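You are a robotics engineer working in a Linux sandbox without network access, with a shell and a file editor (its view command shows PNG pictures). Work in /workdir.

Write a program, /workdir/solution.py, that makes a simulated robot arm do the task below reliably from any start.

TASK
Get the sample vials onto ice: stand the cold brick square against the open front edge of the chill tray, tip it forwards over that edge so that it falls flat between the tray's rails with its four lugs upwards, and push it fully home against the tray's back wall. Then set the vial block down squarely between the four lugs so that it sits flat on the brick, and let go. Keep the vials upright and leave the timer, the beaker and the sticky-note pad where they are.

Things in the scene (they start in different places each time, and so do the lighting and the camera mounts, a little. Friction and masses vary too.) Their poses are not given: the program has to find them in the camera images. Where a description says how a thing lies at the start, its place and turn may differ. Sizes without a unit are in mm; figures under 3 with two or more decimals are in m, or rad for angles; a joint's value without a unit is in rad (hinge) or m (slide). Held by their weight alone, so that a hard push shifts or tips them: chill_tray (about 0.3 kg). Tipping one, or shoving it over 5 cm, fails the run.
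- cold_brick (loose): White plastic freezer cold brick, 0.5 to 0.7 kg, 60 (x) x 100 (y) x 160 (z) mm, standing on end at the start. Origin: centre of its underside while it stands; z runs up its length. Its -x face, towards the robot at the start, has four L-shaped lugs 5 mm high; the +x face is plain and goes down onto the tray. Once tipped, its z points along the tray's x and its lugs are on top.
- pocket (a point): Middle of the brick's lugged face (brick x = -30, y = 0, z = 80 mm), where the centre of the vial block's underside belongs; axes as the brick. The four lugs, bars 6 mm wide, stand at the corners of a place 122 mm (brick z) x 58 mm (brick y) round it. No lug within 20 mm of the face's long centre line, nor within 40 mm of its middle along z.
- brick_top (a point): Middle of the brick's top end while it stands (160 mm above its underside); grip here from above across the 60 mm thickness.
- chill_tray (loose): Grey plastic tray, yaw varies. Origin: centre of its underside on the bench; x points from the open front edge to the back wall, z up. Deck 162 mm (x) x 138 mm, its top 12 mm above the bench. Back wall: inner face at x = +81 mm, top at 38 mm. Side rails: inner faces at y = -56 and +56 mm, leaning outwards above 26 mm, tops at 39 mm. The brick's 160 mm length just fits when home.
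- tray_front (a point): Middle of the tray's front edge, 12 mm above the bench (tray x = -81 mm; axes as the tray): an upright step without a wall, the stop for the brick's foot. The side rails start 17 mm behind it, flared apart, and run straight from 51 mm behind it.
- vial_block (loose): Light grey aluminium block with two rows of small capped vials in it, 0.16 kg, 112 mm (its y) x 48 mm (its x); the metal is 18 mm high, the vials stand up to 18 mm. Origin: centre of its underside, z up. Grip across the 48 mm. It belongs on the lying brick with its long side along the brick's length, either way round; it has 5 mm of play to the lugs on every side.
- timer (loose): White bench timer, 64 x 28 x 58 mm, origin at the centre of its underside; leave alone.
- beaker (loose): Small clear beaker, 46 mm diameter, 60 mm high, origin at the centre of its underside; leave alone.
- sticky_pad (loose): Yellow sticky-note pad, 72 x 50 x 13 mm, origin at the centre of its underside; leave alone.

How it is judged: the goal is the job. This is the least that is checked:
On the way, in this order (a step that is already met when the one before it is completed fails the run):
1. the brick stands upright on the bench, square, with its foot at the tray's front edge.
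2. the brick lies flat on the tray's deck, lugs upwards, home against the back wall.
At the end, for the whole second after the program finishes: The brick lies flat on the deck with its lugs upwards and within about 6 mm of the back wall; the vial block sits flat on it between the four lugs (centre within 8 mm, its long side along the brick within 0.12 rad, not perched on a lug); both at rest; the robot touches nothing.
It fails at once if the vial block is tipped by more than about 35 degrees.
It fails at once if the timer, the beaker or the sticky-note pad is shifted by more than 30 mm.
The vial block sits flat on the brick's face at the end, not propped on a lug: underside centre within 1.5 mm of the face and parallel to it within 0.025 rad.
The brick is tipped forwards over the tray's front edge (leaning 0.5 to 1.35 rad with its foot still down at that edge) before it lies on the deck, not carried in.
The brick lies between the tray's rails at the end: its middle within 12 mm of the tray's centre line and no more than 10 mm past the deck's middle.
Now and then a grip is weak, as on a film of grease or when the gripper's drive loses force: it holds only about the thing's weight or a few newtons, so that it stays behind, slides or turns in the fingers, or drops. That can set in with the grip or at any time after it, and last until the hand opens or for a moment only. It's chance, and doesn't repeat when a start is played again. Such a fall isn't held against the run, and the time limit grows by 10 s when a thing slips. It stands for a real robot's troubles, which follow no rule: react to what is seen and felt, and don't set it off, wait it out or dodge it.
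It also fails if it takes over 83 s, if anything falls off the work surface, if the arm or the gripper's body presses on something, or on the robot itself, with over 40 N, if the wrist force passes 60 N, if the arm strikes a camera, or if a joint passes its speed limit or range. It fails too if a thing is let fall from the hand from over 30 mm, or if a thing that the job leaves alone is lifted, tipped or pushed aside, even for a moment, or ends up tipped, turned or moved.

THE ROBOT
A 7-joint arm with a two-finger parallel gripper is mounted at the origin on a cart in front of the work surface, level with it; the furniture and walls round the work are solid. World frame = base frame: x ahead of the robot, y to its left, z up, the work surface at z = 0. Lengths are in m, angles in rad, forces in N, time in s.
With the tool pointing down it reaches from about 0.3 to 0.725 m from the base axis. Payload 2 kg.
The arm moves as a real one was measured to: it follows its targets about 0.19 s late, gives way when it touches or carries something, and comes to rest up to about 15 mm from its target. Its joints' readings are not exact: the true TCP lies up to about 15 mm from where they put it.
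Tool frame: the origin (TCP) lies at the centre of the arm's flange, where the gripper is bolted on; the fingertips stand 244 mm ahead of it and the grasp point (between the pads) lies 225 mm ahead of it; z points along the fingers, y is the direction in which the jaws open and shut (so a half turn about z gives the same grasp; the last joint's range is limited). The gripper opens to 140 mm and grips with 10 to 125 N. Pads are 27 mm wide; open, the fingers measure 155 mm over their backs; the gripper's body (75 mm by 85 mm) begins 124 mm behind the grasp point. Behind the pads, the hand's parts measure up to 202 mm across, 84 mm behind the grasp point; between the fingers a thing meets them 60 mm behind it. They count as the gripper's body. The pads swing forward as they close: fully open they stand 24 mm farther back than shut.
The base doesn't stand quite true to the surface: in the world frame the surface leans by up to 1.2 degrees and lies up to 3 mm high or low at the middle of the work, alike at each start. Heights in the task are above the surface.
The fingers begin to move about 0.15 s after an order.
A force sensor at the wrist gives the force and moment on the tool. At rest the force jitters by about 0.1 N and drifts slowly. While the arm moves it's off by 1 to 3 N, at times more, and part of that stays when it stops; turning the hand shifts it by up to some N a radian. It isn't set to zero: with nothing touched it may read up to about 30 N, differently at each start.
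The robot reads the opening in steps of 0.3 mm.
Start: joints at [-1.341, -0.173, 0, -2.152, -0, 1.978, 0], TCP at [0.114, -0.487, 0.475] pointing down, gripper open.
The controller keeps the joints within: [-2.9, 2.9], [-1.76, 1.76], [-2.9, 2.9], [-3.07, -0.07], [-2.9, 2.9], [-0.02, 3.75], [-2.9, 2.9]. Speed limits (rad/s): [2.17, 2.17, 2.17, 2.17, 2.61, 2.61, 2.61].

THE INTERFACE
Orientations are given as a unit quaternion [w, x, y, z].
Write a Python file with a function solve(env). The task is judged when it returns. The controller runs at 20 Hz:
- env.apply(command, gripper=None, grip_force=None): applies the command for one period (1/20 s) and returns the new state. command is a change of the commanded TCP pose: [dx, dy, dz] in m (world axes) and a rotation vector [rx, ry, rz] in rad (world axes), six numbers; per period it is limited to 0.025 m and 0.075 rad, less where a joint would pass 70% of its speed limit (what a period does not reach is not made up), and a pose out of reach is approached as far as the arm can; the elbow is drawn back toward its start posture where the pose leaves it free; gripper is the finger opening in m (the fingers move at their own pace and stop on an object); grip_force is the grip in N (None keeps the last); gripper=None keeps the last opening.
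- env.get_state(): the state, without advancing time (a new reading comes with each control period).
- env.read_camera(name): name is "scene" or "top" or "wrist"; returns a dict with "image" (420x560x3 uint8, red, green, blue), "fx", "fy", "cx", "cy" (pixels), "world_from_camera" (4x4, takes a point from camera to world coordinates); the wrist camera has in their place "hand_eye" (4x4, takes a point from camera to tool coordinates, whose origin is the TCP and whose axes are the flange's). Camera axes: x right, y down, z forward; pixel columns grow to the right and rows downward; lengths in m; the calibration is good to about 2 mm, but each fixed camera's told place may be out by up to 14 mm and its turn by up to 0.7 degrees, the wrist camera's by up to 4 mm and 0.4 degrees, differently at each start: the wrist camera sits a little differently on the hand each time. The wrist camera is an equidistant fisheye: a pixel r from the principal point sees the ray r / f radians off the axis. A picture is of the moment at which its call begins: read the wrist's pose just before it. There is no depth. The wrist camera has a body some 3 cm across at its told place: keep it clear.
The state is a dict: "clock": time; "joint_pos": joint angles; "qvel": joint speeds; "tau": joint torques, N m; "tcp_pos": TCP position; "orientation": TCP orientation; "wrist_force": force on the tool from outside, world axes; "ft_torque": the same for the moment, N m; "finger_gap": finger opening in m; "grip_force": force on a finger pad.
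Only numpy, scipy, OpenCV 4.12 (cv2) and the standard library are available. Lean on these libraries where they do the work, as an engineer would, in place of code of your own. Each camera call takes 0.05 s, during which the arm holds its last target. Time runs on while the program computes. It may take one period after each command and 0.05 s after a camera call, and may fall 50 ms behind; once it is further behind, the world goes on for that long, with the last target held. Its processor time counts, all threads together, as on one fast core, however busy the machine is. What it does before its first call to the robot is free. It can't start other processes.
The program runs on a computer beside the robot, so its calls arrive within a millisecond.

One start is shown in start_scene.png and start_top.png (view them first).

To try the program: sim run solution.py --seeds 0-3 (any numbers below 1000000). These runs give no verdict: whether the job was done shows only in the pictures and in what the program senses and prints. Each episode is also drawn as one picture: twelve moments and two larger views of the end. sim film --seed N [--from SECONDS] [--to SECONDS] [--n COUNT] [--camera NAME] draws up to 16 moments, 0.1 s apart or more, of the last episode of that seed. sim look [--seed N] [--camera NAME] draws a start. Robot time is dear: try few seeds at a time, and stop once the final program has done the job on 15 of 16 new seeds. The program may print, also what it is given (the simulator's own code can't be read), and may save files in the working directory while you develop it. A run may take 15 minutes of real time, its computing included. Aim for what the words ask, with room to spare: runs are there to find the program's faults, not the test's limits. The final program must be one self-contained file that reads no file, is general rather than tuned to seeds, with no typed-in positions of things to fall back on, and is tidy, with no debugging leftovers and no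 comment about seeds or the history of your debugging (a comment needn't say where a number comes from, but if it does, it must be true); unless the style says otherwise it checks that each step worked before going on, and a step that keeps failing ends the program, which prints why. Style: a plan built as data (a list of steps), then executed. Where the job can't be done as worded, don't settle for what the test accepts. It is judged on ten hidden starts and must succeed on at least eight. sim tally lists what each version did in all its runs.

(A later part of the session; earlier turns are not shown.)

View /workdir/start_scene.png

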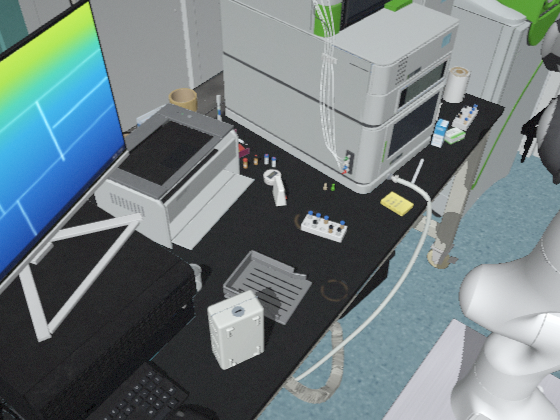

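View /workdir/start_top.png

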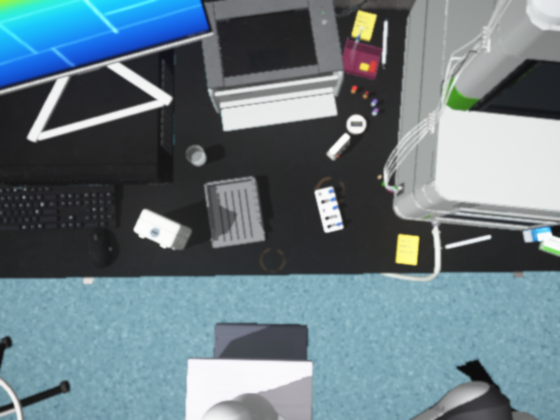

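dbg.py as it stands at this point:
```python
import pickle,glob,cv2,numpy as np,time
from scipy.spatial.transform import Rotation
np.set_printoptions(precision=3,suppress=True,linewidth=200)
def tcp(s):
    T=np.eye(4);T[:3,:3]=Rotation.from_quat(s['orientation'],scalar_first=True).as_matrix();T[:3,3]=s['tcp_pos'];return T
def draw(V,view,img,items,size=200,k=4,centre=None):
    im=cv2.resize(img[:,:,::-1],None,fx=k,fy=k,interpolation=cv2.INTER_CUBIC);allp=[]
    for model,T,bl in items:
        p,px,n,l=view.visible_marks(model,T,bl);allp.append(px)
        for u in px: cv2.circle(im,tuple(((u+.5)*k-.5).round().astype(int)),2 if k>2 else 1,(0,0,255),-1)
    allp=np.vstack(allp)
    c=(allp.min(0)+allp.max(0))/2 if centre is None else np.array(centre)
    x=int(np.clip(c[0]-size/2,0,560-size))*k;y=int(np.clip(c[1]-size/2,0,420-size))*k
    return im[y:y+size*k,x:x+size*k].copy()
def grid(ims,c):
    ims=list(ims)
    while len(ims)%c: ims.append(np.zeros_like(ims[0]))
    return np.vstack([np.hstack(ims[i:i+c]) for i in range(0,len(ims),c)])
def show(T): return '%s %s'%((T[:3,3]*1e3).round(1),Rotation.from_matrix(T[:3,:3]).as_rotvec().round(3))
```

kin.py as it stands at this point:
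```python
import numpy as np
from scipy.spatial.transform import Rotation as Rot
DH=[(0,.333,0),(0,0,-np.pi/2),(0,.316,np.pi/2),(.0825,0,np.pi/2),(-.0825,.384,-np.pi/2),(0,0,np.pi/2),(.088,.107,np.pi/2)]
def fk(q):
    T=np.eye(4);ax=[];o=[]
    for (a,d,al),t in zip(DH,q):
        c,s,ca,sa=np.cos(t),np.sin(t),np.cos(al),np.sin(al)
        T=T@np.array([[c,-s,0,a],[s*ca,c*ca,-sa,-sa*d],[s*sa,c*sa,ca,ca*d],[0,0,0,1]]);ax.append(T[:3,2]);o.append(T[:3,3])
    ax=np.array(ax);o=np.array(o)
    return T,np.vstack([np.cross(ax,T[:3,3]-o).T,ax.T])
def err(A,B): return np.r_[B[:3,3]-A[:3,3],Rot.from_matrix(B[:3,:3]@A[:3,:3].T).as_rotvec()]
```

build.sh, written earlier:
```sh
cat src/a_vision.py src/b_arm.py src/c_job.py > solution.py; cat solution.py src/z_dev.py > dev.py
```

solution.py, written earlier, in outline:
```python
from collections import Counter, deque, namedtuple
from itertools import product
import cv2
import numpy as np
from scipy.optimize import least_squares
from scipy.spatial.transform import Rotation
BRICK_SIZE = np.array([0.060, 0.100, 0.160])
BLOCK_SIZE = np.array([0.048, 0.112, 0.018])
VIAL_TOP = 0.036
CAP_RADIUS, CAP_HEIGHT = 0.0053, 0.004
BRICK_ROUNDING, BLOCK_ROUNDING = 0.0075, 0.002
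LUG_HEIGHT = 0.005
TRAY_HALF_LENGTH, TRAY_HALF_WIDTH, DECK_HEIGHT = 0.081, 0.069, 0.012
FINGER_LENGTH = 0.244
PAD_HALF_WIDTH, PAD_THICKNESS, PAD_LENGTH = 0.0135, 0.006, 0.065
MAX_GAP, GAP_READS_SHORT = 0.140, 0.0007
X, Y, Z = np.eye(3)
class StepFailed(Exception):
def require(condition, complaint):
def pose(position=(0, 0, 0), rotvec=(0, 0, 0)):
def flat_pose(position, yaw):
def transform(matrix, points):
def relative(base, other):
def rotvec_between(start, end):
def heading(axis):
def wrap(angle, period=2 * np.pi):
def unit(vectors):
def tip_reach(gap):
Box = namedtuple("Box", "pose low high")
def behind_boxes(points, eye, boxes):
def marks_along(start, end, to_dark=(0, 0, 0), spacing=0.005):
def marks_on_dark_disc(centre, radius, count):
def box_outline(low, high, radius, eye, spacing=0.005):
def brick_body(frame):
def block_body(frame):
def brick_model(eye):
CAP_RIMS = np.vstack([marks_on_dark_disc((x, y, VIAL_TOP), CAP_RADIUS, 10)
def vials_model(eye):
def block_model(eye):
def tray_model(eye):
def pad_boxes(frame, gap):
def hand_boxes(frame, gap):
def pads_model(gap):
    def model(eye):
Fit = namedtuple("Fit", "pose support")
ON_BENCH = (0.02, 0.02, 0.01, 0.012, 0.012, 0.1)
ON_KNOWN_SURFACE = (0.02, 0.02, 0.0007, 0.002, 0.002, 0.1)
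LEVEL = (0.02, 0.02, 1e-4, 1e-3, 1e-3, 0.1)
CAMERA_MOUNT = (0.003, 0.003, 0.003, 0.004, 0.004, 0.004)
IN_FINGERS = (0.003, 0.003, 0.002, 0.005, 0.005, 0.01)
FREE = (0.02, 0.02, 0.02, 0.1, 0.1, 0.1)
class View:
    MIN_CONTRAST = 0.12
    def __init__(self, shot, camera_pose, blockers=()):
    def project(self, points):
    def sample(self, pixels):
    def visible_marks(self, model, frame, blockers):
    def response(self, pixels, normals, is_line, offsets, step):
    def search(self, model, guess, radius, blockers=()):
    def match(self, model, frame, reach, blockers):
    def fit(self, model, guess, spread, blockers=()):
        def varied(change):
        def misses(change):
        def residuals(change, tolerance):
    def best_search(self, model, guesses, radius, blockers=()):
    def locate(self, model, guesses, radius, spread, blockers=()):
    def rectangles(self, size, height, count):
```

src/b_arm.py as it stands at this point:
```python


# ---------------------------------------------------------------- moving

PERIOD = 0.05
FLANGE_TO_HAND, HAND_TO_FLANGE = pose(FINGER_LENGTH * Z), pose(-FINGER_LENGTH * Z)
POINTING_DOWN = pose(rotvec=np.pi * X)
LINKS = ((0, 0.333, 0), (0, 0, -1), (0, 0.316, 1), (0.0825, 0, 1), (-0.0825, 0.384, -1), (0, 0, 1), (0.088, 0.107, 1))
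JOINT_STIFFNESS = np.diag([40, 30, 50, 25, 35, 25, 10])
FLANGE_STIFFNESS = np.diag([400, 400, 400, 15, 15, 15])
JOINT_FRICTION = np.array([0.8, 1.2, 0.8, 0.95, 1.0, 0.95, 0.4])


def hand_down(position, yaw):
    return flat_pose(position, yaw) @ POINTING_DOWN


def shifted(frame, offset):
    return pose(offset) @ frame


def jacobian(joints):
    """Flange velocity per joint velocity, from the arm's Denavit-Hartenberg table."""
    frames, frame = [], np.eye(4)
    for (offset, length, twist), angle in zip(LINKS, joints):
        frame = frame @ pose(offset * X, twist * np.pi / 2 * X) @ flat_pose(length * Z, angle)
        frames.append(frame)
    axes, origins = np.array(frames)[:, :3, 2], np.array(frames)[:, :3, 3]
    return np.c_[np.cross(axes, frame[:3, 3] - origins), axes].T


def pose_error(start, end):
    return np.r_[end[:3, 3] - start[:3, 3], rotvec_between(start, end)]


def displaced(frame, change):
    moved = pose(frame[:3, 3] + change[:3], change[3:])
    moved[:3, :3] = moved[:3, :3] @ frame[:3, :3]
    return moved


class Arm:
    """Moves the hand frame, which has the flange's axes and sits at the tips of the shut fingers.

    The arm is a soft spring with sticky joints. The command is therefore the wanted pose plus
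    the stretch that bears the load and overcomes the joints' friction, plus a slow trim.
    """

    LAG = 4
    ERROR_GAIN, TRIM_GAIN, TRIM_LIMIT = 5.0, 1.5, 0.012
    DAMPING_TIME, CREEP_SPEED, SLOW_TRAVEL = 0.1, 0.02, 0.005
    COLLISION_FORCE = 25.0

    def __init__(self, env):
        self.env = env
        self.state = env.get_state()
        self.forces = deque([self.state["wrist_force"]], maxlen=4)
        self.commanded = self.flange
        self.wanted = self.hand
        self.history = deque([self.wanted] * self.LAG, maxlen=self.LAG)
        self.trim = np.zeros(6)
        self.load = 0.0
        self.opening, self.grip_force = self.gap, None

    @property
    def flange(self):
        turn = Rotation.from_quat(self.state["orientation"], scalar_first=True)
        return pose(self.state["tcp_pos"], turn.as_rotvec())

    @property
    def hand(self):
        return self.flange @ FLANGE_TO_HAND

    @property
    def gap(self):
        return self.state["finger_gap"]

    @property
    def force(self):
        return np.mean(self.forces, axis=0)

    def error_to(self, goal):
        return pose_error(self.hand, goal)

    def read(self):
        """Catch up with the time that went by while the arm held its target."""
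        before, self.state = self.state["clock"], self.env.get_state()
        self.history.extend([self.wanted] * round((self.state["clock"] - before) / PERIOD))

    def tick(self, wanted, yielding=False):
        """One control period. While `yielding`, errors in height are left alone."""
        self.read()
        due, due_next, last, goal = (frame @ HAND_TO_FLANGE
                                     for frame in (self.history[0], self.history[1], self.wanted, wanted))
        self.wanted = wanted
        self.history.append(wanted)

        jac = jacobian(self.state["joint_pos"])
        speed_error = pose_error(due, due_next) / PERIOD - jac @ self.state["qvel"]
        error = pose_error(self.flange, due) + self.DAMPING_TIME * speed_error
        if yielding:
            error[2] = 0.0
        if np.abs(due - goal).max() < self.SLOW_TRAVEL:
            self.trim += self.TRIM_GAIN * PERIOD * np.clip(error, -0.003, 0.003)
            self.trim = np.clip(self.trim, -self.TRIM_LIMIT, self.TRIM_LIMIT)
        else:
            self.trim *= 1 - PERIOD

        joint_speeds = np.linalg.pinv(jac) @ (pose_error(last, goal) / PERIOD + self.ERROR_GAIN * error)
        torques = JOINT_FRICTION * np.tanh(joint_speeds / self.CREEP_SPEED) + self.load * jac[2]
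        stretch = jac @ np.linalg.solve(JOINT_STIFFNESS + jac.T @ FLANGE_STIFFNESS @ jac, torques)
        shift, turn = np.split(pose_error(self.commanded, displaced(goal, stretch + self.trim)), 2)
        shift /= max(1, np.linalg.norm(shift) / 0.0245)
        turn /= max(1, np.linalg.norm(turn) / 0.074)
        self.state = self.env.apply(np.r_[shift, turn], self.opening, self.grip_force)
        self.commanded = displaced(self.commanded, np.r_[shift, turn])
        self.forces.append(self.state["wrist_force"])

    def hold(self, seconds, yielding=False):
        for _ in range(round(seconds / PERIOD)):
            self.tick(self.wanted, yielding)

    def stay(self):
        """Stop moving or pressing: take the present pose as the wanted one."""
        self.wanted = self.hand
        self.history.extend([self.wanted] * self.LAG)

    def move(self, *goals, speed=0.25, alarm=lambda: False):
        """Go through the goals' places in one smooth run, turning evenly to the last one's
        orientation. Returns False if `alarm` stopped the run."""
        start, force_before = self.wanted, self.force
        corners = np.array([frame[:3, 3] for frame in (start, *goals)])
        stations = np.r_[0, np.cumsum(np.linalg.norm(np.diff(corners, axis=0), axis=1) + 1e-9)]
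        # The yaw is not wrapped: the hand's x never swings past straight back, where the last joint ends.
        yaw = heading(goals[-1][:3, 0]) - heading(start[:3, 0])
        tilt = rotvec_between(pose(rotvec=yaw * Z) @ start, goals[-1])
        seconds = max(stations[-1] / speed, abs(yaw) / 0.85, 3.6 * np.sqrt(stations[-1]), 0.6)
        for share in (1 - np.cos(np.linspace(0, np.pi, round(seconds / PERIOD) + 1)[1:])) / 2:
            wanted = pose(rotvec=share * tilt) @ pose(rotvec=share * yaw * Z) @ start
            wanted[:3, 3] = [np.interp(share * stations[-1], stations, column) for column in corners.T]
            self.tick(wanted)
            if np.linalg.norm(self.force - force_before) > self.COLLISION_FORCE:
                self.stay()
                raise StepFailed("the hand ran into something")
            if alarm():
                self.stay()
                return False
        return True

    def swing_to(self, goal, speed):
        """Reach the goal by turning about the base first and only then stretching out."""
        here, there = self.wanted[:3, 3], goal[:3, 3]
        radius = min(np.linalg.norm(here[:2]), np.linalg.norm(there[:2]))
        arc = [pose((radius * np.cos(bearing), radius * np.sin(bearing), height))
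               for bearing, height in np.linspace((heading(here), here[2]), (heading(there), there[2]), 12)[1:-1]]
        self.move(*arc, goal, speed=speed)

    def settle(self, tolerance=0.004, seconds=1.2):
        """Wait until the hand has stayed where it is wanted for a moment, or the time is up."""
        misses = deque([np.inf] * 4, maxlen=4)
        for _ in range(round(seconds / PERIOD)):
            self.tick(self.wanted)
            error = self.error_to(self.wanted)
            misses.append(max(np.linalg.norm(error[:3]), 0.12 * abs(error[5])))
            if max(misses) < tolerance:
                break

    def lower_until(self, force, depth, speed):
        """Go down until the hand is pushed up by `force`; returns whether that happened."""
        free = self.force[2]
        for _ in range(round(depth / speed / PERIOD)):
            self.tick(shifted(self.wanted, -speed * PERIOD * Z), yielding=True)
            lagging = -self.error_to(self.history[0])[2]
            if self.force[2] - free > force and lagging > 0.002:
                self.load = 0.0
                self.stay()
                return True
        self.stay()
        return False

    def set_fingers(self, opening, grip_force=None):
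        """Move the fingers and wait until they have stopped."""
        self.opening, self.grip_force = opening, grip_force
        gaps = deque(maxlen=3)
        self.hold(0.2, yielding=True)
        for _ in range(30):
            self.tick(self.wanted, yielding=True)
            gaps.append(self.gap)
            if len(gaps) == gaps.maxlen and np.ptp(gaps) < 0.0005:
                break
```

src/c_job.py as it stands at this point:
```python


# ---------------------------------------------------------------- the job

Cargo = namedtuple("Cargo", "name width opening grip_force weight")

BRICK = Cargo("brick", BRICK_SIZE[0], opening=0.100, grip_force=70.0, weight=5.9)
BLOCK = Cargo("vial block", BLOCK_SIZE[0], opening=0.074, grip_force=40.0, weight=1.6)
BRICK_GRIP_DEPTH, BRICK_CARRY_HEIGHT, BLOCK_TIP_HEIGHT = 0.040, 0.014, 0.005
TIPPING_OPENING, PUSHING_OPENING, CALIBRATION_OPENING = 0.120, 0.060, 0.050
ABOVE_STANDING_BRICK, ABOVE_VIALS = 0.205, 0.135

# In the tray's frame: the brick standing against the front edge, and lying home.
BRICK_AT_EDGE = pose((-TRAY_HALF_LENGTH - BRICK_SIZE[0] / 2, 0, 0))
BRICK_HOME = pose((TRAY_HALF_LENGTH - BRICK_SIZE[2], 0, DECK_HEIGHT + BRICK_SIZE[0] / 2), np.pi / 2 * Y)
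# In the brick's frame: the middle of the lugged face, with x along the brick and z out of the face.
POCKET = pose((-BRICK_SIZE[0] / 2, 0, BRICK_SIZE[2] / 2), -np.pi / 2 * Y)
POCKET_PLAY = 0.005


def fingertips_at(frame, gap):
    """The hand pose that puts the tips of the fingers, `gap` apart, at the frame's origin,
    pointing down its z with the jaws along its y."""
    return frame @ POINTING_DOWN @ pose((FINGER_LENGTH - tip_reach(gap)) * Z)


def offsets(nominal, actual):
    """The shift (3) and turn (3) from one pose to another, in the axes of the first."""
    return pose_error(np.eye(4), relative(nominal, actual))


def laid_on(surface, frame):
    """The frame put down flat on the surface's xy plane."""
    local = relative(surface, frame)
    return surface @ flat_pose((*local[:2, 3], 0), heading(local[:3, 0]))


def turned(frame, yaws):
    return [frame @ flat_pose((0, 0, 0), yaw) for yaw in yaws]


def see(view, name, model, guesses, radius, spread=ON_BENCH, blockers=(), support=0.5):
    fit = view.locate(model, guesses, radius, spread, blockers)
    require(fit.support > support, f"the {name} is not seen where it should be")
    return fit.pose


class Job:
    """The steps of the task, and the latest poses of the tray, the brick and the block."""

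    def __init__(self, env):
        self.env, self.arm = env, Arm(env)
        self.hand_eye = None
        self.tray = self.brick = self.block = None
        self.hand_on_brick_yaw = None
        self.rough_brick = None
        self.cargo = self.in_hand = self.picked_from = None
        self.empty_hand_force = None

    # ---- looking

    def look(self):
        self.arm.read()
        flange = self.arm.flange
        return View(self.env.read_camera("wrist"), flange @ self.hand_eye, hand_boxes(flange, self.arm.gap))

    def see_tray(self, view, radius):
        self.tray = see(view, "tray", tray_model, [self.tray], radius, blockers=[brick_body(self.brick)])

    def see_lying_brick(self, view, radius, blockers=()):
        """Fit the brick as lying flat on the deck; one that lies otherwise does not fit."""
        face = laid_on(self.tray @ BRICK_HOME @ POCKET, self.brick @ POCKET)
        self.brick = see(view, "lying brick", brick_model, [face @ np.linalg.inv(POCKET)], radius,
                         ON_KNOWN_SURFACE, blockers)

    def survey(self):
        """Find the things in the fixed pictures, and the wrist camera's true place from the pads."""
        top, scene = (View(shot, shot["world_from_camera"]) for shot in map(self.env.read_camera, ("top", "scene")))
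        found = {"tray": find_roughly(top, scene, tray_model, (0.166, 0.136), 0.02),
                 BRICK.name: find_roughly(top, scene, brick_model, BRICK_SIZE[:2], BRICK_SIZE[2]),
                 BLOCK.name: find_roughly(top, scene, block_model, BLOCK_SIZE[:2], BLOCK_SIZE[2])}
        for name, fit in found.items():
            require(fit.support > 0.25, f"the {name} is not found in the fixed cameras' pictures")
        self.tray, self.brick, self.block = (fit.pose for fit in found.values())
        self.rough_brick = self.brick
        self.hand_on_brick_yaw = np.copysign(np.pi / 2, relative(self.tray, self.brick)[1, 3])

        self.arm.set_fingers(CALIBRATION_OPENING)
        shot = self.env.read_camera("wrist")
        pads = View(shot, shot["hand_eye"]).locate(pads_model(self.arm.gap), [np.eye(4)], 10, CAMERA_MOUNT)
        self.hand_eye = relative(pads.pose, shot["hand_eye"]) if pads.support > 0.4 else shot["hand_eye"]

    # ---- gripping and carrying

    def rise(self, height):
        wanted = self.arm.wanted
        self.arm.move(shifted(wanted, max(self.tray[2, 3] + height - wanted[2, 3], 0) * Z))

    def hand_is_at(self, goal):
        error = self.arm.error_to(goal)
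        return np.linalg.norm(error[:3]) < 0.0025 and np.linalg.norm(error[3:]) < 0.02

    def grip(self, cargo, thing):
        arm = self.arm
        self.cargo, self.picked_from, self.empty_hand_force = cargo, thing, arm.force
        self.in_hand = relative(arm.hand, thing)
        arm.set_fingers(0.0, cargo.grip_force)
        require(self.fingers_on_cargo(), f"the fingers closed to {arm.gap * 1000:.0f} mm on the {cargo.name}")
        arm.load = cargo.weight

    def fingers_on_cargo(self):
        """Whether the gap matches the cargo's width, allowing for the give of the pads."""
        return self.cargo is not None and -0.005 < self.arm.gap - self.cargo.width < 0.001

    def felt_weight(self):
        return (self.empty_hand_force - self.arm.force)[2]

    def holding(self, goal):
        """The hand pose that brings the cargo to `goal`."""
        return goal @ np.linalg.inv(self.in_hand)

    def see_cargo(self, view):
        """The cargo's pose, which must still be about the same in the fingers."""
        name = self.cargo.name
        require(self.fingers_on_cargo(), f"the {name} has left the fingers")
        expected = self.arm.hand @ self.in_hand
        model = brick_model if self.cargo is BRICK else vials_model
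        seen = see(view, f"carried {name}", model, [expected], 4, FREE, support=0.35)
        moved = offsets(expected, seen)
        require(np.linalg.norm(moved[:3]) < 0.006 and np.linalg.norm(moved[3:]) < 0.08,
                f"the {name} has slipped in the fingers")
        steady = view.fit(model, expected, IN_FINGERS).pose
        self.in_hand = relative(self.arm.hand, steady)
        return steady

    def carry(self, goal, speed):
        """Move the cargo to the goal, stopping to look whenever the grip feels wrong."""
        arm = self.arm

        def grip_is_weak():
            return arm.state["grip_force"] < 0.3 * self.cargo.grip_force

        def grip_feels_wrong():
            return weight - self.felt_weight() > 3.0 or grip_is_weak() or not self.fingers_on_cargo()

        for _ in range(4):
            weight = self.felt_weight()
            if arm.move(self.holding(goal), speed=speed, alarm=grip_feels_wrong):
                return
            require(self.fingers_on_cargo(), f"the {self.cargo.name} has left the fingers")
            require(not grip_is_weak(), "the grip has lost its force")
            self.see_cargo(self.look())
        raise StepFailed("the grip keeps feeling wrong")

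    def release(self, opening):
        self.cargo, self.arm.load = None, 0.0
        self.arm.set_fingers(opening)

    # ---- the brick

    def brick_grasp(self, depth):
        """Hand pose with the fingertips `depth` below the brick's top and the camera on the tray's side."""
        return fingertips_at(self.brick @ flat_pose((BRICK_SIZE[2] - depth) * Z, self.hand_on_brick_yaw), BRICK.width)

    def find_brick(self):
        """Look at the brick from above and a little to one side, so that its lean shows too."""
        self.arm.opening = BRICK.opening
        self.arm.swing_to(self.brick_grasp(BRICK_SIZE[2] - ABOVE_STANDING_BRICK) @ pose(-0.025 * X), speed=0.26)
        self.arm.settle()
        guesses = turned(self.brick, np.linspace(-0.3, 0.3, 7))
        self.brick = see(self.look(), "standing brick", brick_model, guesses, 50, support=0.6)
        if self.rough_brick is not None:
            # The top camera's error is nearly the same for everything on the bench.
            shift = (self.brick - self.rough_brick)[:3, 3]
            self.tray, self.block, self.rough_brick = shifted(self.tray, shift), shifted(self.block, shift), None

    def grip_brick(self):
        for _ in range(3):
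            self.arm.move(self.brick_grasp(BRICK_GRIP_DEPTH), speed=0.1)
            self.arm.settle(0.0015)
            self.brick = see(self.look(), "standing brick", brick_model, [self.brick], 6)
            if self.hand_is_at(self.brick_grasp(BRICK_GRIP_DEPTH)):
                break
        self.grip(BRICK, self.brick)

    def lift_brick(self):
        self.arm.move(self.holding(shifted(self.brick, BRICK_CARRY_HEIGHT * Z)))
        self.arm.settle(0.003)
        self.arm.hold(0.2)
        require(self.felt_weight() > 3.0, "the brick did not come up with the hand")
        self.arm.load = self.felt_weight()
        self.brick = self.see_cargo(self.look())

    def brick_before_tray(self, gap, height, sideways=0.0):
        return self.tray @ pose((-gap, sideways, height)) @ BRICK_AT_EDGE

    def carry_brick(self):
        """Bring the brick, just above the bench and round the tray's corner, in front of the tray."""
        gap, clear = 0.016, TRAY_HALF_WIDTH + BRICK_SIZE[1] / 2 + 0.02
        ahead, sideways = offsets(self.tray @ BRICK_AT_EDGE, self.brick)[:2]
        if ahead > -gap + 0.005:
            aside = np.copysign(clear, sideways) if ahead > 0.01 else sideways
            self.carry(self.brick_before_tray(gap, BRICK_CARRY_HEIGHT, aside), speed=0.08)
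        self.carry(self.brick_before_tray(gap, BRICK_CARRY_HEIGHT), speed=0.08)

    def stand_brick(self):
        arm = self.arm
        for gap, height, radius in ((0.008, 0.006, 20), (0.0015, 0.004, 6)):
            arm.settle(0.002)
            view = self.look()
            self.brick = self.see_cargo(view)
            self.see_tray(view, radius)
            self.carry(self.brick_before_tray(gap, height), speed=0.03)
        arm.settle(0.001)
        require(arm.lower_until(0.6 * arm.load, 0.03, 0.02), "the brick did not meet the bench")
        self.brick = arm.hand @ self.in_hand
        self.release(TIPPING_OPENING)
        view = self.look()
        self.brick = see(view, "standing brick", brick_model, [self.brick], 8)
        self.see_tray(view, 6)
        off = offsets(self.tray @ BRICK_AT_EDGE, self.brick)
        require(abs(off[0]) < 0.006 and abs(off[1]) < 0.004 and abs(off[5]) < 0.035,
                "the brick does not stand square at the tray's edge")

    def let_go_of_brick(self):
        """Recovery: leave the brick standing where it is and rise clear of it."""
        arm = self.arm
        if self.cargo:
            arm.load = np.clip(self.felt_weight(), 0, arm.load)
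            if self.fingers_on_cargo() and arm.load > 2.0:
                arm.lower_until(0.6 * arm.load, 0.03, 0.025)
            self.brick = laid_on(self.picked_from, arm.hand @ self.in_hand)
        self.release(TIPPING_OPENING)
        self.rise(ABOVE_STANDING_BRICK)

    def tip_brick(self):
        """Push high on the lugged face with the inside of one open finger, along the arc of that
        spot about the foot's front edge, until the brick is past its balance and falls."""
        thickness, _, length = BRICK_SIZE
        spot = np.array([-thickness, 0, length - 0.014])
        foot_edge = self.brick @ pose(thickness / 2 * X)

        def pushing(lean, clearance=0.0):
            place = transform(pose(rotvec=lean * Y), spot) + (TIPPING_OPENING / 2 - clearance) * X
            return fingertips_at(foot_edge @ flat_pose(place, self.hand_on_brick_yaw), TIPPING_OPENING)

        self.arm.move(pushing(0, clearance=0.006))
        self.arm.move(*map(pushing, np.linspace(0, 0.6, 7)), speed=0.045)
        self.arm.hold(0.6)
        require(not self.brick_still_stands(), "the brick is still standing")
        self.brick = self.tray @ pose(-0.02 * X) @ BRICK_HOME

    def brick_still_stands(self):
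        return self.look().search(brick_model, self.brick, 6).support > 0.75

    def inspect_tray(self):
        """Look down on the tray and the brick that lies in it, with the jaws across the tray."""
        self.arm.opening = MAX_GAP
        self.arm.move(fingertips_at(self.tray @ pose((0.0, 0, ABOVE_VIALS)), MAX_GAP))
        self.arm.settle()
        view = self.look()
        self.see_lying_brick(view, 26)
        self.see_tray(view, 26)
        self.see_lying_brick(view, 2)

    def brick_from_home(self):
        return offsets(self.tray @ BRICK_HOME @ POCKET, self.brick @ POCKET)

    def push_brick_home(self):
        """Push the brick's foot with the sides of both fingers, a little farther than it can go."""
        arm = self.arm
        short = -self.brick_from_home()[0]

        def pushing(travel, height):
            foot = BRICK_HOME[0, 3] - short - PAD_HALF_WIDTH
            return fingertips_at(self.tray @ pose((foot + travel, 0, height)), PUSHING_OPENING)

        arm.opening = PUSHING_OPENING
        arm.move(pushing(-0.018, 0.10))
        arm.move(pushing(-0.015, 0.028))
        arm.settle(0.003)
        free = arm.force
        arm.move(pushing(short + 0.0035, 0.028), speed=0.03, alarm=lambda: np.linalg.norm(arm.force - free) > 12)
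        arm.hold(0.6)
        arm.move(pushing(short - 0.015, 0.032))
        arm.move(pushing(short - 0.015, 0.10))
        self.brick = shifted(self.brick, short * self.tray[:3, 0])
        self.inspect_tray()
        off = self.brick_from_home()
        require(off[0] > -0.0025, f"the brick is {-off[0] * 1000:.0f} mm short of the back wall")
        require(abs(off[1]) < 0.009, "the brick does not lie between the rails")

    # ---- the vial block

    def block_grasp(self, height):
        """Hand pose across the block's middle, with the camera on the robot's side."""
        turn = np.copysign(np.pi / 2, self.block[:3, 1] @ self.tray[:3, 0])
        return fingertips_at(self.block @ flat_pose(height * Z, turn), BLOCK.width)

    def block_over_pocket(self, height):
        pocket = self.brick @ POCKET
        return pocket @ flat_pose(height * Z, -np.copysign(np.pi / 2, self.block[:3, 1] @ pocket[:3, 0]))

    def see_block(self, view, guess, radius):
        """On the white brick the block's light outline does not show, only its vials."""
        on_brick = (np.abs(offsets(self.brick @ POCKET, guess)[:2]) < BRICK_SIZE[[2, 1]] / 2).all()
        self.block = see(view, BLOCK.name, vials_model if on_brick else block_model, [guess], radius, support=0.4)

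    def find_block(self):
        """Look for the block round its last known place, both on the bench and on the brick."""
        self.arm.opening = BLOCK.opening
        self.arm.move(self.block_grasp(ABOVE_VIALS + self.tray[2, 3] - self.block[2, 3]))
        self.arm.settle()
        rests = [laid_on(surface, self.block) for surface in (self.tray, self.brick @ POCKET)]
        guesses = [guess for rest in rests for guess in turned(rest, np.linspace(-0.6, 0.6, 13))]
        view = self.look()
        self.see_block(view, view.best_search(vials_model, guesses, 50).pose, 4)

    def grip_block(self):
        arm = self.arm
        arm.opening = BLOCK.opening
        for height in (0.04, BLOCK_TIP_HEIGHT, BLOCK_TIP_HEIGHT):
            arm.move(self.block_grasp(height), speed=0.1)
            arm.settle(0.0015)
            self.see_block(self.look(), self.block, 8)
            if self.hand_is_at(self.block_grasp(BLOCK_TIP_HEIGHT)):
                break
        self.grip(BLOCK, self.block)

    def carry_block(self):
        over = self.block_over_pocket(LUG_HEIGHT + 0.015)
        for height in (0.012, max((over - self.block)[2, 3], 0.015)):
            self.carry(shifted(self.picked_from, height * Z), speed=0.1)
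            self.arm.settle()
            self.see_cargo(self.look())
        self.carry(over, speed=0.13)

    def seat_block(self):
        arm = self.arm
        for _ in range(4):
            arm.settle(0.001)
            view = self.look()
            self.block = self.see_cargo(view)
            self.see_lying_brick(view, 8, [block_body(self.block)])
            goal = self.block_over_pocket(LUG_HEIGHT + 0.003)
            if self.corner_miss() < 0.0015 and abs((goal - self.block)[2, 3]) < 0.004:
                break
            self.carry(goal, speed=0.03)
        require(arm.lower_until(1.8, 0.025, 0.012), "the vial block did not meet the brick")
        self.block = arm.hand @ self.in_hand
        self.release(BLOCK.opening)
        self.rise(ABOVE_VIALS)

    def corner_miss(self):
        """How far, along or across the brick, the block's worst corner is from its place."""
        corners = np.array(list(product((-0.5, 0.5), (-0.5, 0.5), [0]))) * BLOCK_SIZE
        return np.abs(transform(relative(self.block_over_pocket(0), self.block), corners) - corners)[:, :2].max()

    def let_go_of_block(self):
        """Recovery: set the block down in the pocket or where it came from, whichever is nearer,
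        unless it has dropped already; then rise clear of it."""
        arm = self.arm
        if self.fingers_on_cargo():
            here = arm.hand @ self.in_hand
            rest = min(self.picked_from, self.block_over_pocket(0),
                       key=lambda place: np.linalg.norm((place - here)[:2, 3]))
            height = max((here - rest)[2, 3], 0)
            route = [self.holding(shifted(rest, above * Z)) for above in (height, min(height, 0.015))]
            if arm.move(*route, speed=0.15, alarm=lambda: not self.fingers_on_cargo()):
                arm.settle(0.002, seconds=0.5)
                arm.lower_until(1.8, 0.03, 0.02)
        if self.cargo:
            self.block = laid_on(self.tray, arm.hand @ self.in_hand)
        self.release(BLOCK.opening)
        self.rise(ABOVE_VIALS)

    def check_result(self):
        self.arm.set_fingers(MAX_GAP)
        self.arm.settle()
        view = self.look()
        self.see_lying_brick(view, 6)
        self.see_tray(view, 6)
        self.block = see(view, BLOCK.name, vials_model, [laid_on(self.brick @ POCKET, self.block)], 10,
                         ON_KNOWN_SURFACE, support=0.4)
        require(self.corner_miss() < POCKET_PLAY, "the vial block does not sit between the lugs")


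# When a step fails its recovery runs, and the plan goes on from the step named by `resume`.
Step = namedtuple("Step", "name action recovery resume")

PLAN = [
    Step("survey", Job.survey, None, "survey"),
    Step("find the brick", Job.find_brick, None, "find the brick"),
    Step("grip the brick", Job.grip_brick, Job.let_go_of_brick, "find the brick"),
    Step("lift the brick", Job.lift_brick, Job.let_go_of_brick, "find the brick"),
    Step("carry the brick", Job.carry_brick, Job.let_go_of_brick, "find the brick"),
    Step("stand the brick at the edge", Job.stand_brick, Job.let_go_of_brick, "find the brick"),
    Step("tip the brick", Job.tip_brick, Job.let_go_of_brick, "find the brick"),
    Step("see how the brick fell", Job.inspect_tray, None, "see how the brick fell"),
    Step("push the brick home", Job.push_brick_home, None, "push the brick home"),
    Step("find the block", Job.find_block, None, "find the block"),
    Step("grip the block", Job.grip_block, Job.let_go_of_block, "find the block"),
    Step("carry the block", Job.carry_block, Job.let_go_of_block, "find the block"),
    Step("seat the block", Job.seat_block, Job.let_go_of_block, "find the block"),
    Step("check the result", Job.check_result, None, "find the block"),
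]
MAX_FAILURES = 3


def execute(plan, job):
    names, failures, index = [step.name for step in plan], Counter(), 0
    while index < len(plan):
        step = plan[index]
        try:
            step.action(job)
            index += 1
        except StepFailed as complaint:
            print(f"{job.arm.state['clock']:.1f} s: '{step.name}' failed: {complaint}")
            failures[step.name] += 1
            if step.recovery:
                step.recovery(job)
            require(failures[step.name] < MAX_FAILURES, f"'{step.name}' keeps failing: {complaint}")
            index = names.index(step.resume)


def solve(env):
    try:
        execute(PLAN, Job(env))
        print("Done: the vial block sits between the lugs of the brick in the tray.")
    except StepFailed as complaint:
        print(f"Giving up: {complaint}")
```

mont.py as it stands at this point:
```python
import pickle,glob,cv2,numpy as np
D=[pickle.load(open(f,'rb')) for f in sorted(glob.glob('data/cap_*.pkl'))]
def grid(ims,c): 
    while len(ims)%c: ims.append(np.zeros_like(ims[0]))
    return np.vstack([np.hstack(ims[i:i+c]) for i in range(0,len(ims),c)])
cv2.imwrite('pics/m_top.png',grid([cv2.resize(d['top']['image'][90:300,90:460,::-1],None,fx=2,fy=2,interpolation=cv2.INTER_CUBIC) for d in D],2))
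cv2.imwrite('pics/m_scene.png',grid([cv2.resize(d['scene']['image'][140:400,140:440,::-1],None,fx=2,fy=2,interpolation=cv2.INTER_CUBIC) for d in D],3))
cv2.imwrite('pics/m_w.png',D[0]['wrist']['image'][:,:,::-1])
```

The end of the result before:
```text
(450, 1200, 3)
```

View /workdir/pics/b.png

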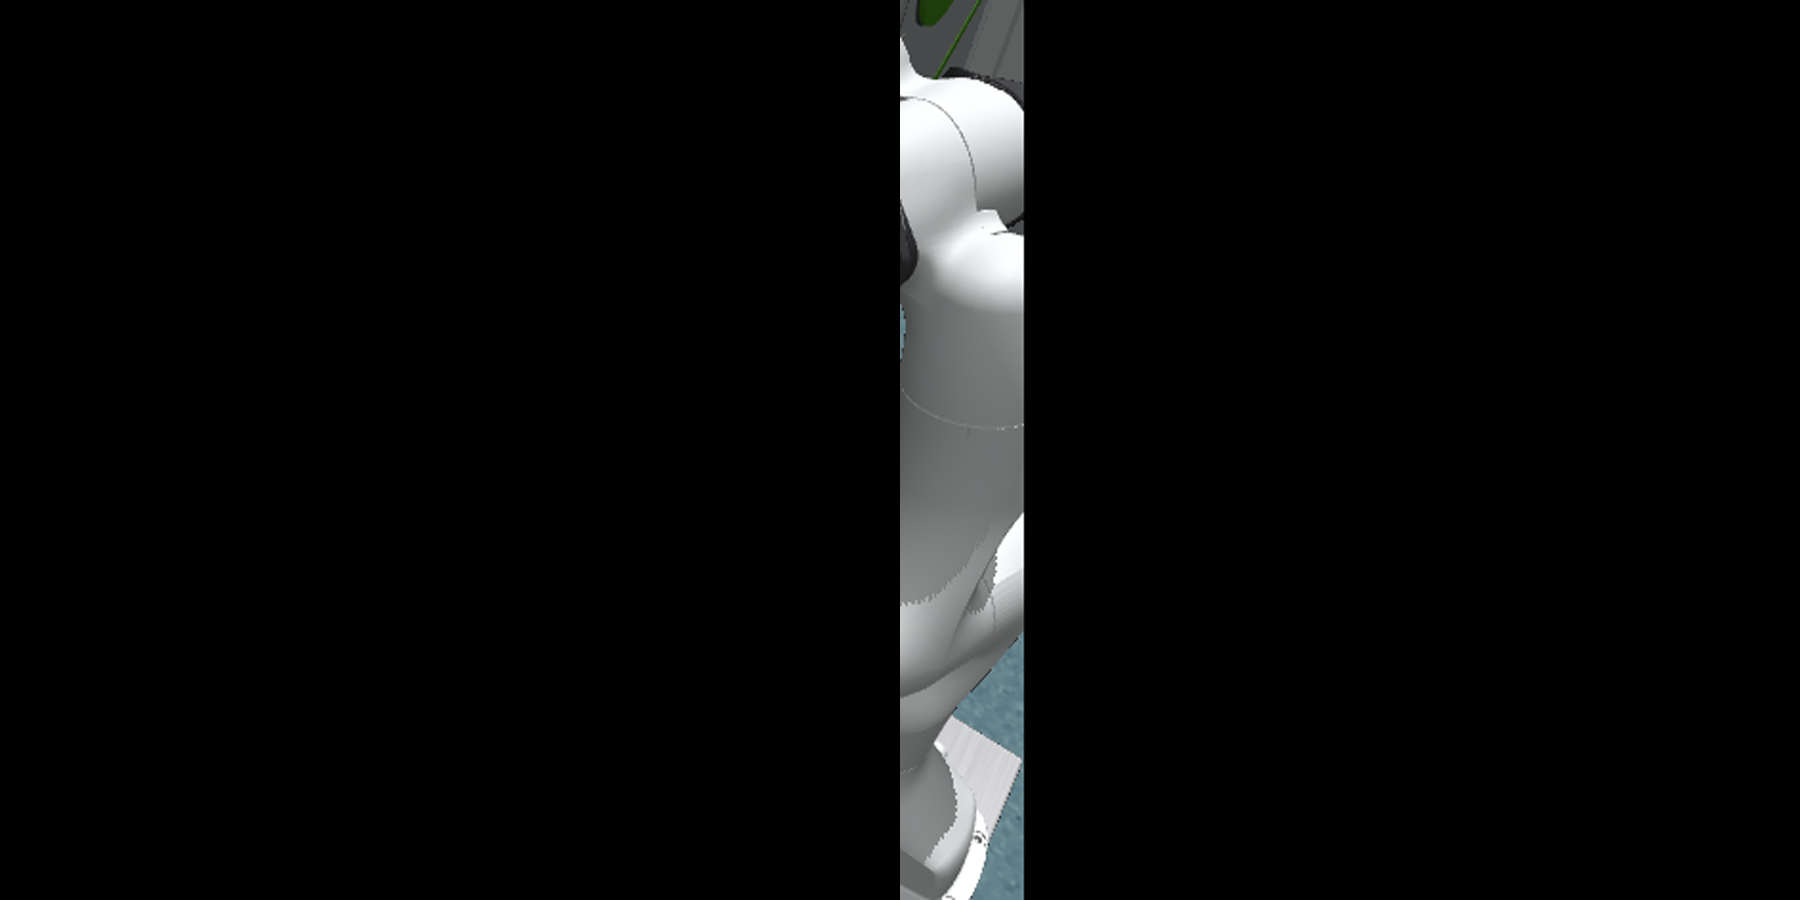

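```bash
cd /workdir; python3 - <<'E'
from dbg import *
from solution import *
a=cv2.imread('pics/part_2_21.png');b=cv2.imread('pics/part_3_21.png')
A=cv2.resize(a[130:330,330:530],(800,800),interpolation=cv2.INTER_CUBIC)
B=cv2.resize(b[10:230,260:480],(800,800),interpolation=cv2.INTER_CUBIC)
R=pickle.load(open('data/run_217236766.pkl','rb'));out=[]
for l,(x,y) in zip(R['looks'][:2],((330,60),(200,0))):
    v=View(l['shot'],l['pose']);im=cv2.resize(l['shot']['image'][:,:,::-1],None,fx=4,fy=4,interpolation=cv2.INTER_CUBIC)
    for z,col in((0,(0,0,255)),(.11,(0,255,0)),(.22,(255,0,0)),(.33,(0,255,255))):
        P=v.project(np.array([[.8,-.35,z],[.5,-.35,z],[.5,-.6,z]]));cv2.polylines(im,[(P*4).astype('i4')],False,col,1)
    out.append(im[y*4:y*4+800,x*4:x*4+800])
cv2.imwrite('pics/b.png',np.vstack([np.hstack([A,B]),np.hstack(out)]))
E
```

View /workdir/pics/b.png

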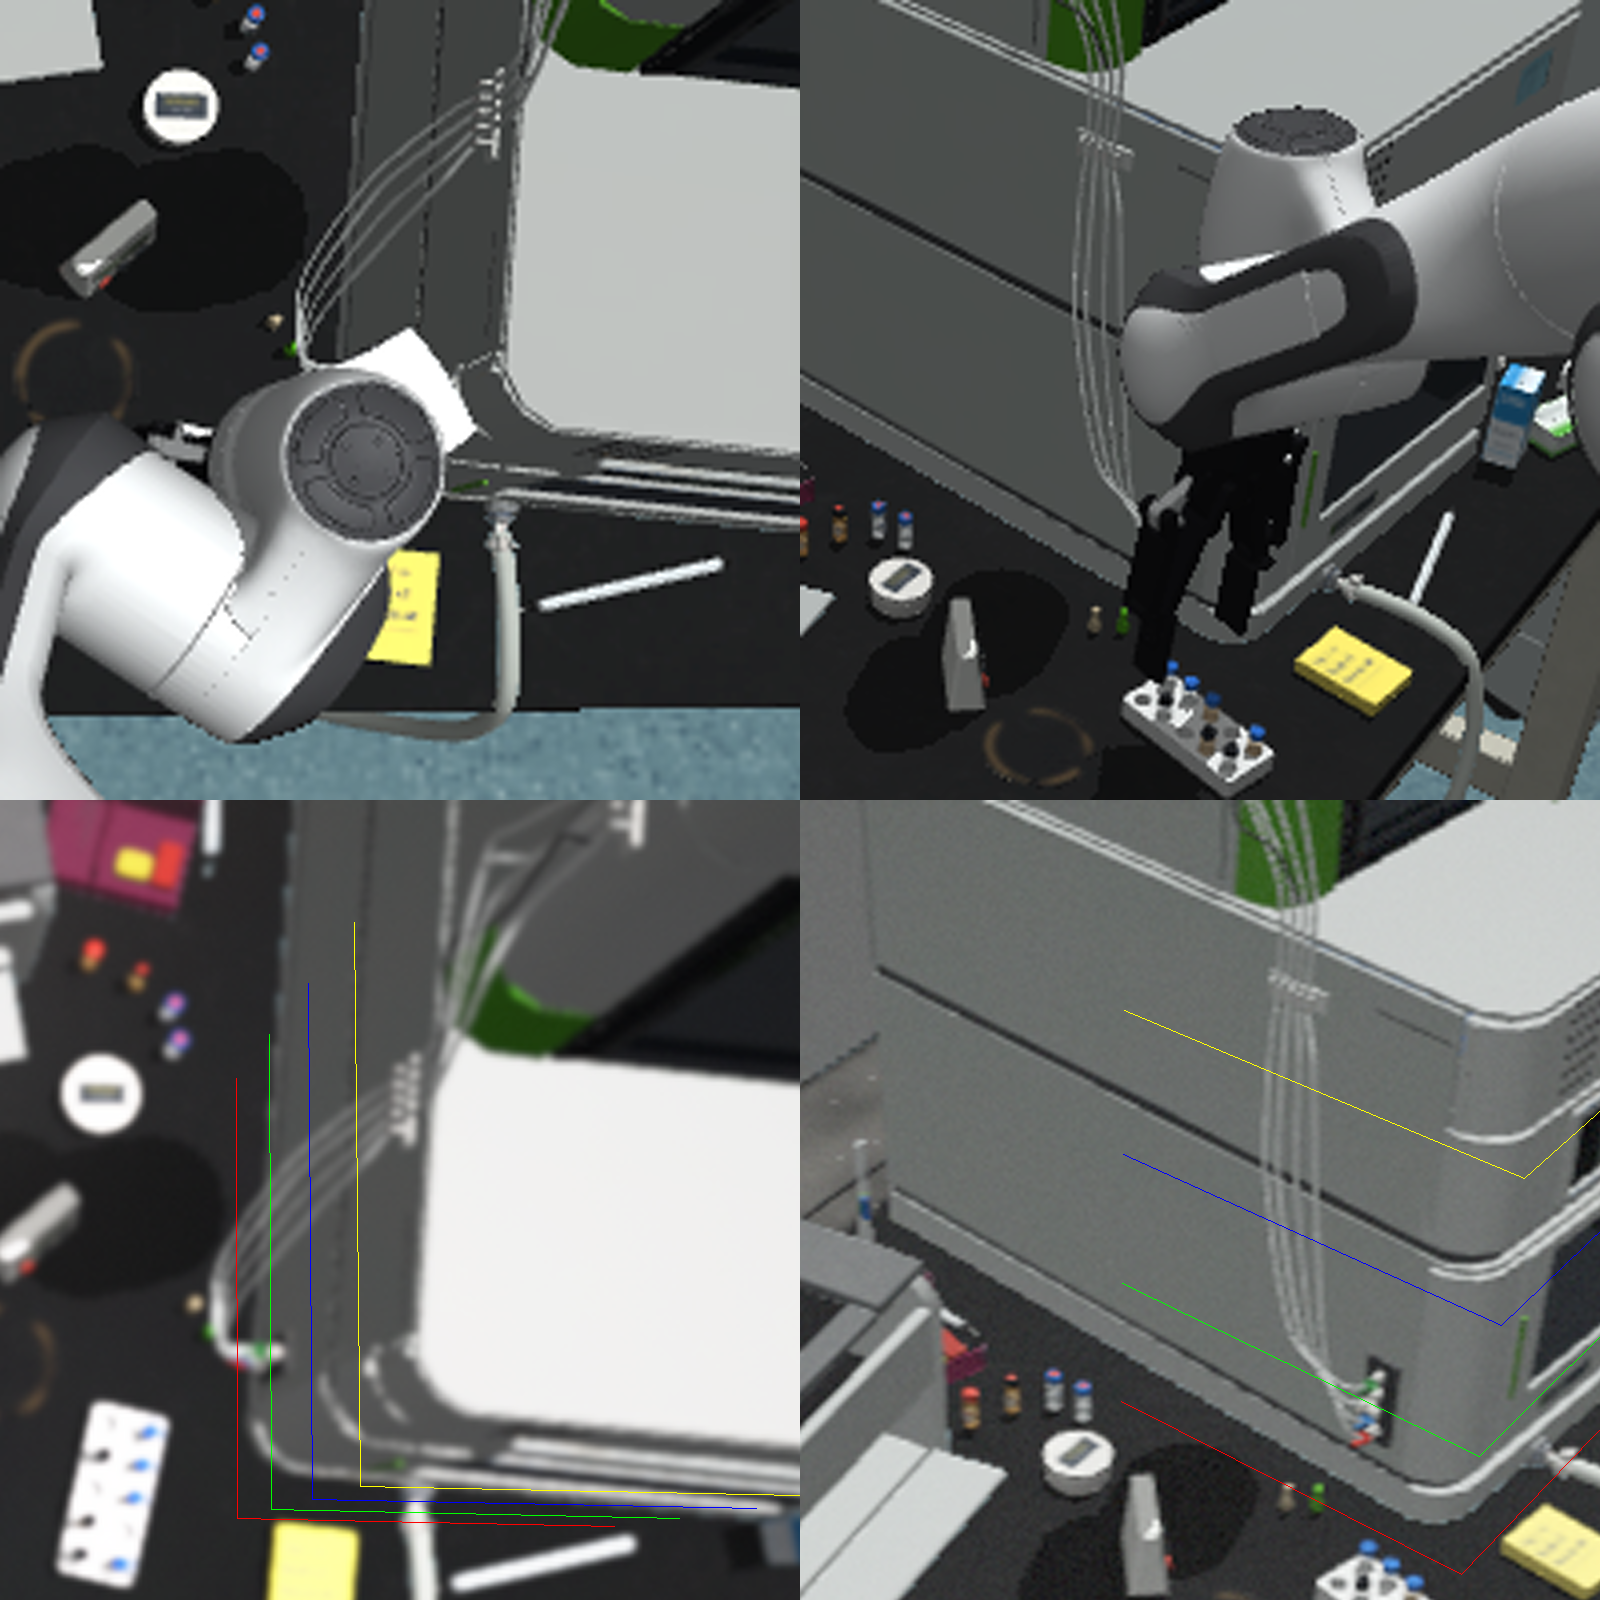

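```bash
cd /workdir; python3 - <<'E'
from kin import *
import solution as V
np.set_printoptions(precision=2,suppress=True)
for p,yaw in [((.49,-.18,.01),0),((.43,-.3,.01),.4),((.43,-.3,.01),-.5),((.56,-.29,.01),.2),((.49,.18,.01),.5),((.49,.18,.01),-.5),((.5,0,.08),0),((.5,.07,.08),.2),((.67,0,.08),0)]:
  for back in (0,.14):
    G=V.flat_pose(p,yaw)@V.pose(rotvec=-.47*V.Y)@V.POINTING_DOWN@V.pose(-(.244+back)*V.Z)
    q=np.array([np.arctan2(p[1],p[0]),0,0,-2.3,0,2.5,0])
    for i in range(100):
        A,J=fk(q);J[:,2]=0;q=q+.5*np.linalg.pinv(J)@err(A,G)
    print(p,yaw,back,G[:3,3],q)
E
```

```text
(0.49, -0.18, 0.01) 0 0 [ 0.38 -0.18  0.23] [-0.26  0.11  0.   -2.58  1.54  3.02 -1.78]
(0.49, -0.18, 0.01) 0 0.14 [ 0.32 -0.18  0.35] [-0.45 -0.48 -0.   -2.88  0.58  2.77 -0.95]
(0.43, -0.3, 0.01) 0.4 0 [ 0.33 -0.34  0.23] [-0.77  0.16 -0.   -2.46  0.96  2.61 -2.02]
(0.43, -0.3, 0.01) 0.4 0.14 [ 0.27 -0.37  0.35] [-0.96 -0.17 -0.   -2.49  0.64  2.31 -1.81]
(0.43, -0.3, 0.01) -0.5 0 [ 0.33 -0.25  0.23] [-0.42  0.15  0.   -2.52  1.83  3.18 -1.76]
(0.43, -0.3, 0.01) -0.5 0.14 [ 0.28 -0.22  0.35] [-0.62 -0.52 -0.   -2.96  0.23  2.89 -0.34]
(0.56, -0.29, 0.01) 0.2 0 [ 0.45 -0.31  0.23] [-0.54  0.33  0.   -2.24  0.99  2.77 -1.64]
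(0.56, -0.29, 0.01) 0.2 0.14 [ 0.39 -0.32  0.35] [-0.68 -0.04  0.   -2.39  0.68  2.55 -1.41]
(0.49, 0.18, 0.01) 0.5 0 [0.39 0.13 0.23] [ 0.53  0.14  0.   -2.53  1.79  3.15 -1.76]
(0.49, 0.18, 0.01) 0.5 0.14 [0.34 0.1  0.35] [ 0.33 -0.53  0.   -2.95  0.3   2.88 -0.45]
(0.49, 0.18, 0.01) -0.5 0 [0.39 0.23 0.23] [ 0.47  0.13  0.   -2.52 -1.08  2.7   1.95]
(0.49, 0.18, 0.01) -0.5 0.14 [0.34 0.26 0.35] [ 0.67 -0.26 -0.   -2.6  -0.68  2.41  1.67]
(0.5, 0, 0.08) 0 0 [0.39 0.   0.3 ] [-0.   -0.2   0.   -2.88 -0.    3.15  0.  ]
(0.5, 0, 0.08) 0 0.14 [0.33 0.   0.42] [ 0.   -0.8   0.   -2.93 -0.    2.6   0.  ]
(0.5, 0.07, 0.08) 0.2 0 [0.39 0.05 0.3 ] [ 0.2  -0.19  0.   -2.85  0.34  3.14 -0.34]
(0.5, 0.07, 0.08) 0.2 0.14 [0.33 0.04 0.42] [ 0.11 -0.78 -0.   -2.92  0.08  2.61 -0.15]
(0.67, 0, 0.08) 0 0 [0.56 0.   0.3 ] [ 0.    0.22 -0.   -2.33 -0.    3.01  0.  ]
(0.67, 0, 0.08) 0 0.14 [0.5  0.   0.42] [ 0.   -0.19 -0.   -2.45 -0.    2.73  0.  ]
```

```bash
cd /workdir; python3 - <<'E'
s=open('src/b_arm.py').read()
s=s.replace("    COLLISION_FORCE = 25.0","    BUMP_FORCE = 13.0")
s=s.replace("        self.load = 0.0\n        self.opening","        self.load = 0.0\n        self.usual_force, self.bumped = self.force, False\n        self.opening")
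s=s.replace('''        self.forces.append(self.state["wrist_force"])
''','''        self.forces.append(self.state["wrist_force"])
        self.usual_force = self.usual_force + 0.5 * PERIOD * (self.force - self.usual_force)

    def guarded_tick(self, wanted):
        self.tick(wanted)
        if np.linalg.norm(self.force - self.usual_force) > self.BUMP_FORCE:
            self.bumped = True
            self.stay()
            self.hold(0.4)
            raise StepFailed("the hand ran into something")
''')
s=s.replace("start, force_before = self.wanted, self.force","start = self.wanted")
s=s.replace('''            self.tick(wanted)
            if np.linalg.norm(self.force - force_before) > self.COLLISION_FORCE:
                self.stay()
                raise StepFailed("the hand ran into something")
''','''            self.guarded_tick(wanted)
''').replace('''            self.tick(self.wanted)
            error =''','''            self.guarded_tick(self.wanted)
            error =''')
s=s.replace('''def hand_down(position, yaw):
    return flat_pose(position, yaw) @ POINTING_DOWN


''','')
open('src/b_arm.py','w').write(s)

s=open('src/c_job.py').read()
s=s.replace('''POCKET_PLAY = 0.005
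''','''POCKET_PLAY = 0.005

# The fixed furniture on either side of the work (the instrument on the right, the computer on the
# left): its corner nearest to the robot, and the room that an upright hand needs from it.
Furniture = namedtuple("Furniture", "x y room")
FURNITURE = (Furniture(0.525, -0.360, room=0.115), Furniture(0.600, 0.235, room=0.090))

# Grasps of the block, in a frame under its middle whose x points along it, away from the robot:
# upright across the middle, and leaning back across the near end.
UPRIGHT = pose(0.005 * Z)
LEANING = pose((-0.040, 0, 0.009), -0.35 * Y)
''').replace("BRICK_GRIP_DEPTH, BRICK_CARRY_HEIGHT, BLOCK_TIP_HEIGHT = 0.040, 0.014, 0.005","BRICK_GRIP_DEPTH, BRICK_CARRY_HEIGHT = 0.040, 0.014").replace("opening=0.074","opening=0.070")
a=s.index("    def block_grasp");b=s.index("    def block_over_pocket")
s=s[:a]+'''    def block_grasp(self, grasp, back=0.0):
        """Hand pose for a grasp, drawn `back` along the fingers; the camera is on the robot's side."""
        turn = np.copysign(np.pi / 2, self.block[0, 1])
        return fingertips_at(self.block @ pose(rotvec=turn * Z) @ grasp @ pose(back * Z), BLOCK.width)

'''+s[b:]
s=s.replace('''    def find_block(self):
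''','''    def find_block(self, grasp=UPRIGHT):
''').replace("self.arm.move(self.block_grasp(ABOVE_VIALS + self.tray[2, 3] - self.block[2, 3]))","self.arm.move(self.block_grasp(grasp, ABOVE_VIALS + self.tray[2, 3] - self.block[2, 3]))")
a=s.index("    def grip_block");b=s.index("    def carry_block")
s=s[:a]+'''    def grip_block(self, grasp=UPRIGHT):
        for back in (0.035, 0.0, 0.0):
            self.arm.move(self.block_grasp(grasp, back), speed=0.1)
            self.arm.settle(0.0015)
            self.see_block(self.look(), self.block, 8)
            if self.hand_is_at(self.block_grasp(grasp)):
                break
        self.grip(BLOCK, self.block)

    def draw_block_out(self):
        """If furniture leaves no room for an upright hand over the block, take the block by its
        near end with the hand leaning back, and set it down nearer to the robot."""
        x, y, z = self.block[:3, 3]
        near = min(FURNITURE, key=lambda piece: abs(piece.y - y))
        distance = np.hypot(max(near.x - x, 0), max(abs(near.y) - abs(y), 0))
        bumped, self.arm.bumped = self.arm.bumped, False
        if z - self.tray[2, 3] > 0.04 or (distance > near.room and not bumped):
            return
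        self.find_block(LEANING)
        self.grip_block(LEANING)
        x, y, z = self.block[:3, 3]
        place = (min(x, near.x - 0.1), np.copysign(min(abs(y), abs(near.y) - 0.075), y), z + 0.008)
        self.carry(shifted(self.block, 0.008 * Z), speed=0.05)
        self.carry(flat_pose(place, -np.copysign(np.pi / 2, self.block[0, 1])), speed=0.06)
        self.set_block_down()

'''+s[b:]
s=s.replace('''        require(arm.lower_until(1.8, 0.025, 0.012), "the vial block did not meet the brick")
        self.block = arm.hand @ self.in_hand
''','''        self.set_block_down()

    def set_block_down(self):
        require(self.arm.lower_until(1.8, 0.025, 0.012), "the vial block did not come to rest on anything")
        self.block = self.arm.hand @ self.in_hand
''')
s=s.replace('''    Step("find the block", Job.find_block, None, "find the block"),''','''    Step("make room for the hand", Job.draw_block_out, Job.let_go_of_block, "make room for the hand"),
    Step("find the block", Job.find_block, None, "make room for the hand"),''').replace('Job.let_go_of_block, "find the block"','Job.let_go_of_block, "make room for the hand"')
s=s.replace('''            if self.hand_is_at(self.block_grasp(grasp)):
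                break
        self.grip(BLOCK, self.block)
''','''            if self.hand_is_at(self.block_grasp(grasp), 0.0025):
                break
        require(self.hand_is_at(self.block_grasp(grasp), 0.005), "the hand does not get to the vial block")
        self.grip(BLOCK, self.block)
''').replace('''            if self.hand_is_at(self.brick_grasp(BRICK_GRIP_DEPTH)):
                break
''','''            if self.hand_is_at(self.brick_grasp(BRICK_GRIP_DEPTH), 0.0025):
                break
        require(self.hand_is_at(self.brick_grasp(BRICK_GRIP_DEPTH), 0.005), "the hand does not get to the brick")
''').replace("def hand_is_at(self, goal):","def hand_is_at(self, goal, tolerance):").replace("np.linalg.norm(error[:3]) < 0.0025 and np.linalg.norm(error[3:]) < 0.02","np.linalg.norm(error[:3]) < tolerance and np.linalg.norm(error[3:]) < 8 * tolerance")
open('src/c_job.py','w').write(s)
E
sh build.sh
for i in $(seq 100 129); do sim look --seed $i --camera top >/dev/null; done; ls pics | grep look | head -3
python3 - <<'E'
from dbg import *
from solution import *
D=[pickle.load(open(f,'rb')) for f in sorted(glob.glob('data/cap_*.pkl'))]
for i in range(100,130):
    im=cv2.imread(glob.glob('pics/look_%d*.png'%i)[0])[:,:,::-1].astype(float)
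    d=min(D,key=lambda d:np.abs(cv2.resize(im,(560,420))-d['top']['image']).mean())
    top,scene=(View(d[n],d[n]['world_from_camera']) for n in('top','scene'));r=[]
    for m,sz,h in((tray_model,(.166,.136),.02),(brick_model,(.06,.1),.16),(block_model,(.048,.112),.018)):
        f=top.rectangles(sz,h,1)[0];r+=[*f[:2,3],heading(f[:3,0])]
    r[8]=wrap(r[8]+np.pi/2,np.pi);print(i,np.round(r,2))
E
```

```text
look_1.png
look_10.png
look_11.png
Traceback (most recent call last):
  File "<stdin>", line 5, in <module>
IndexError: list index out of range
```

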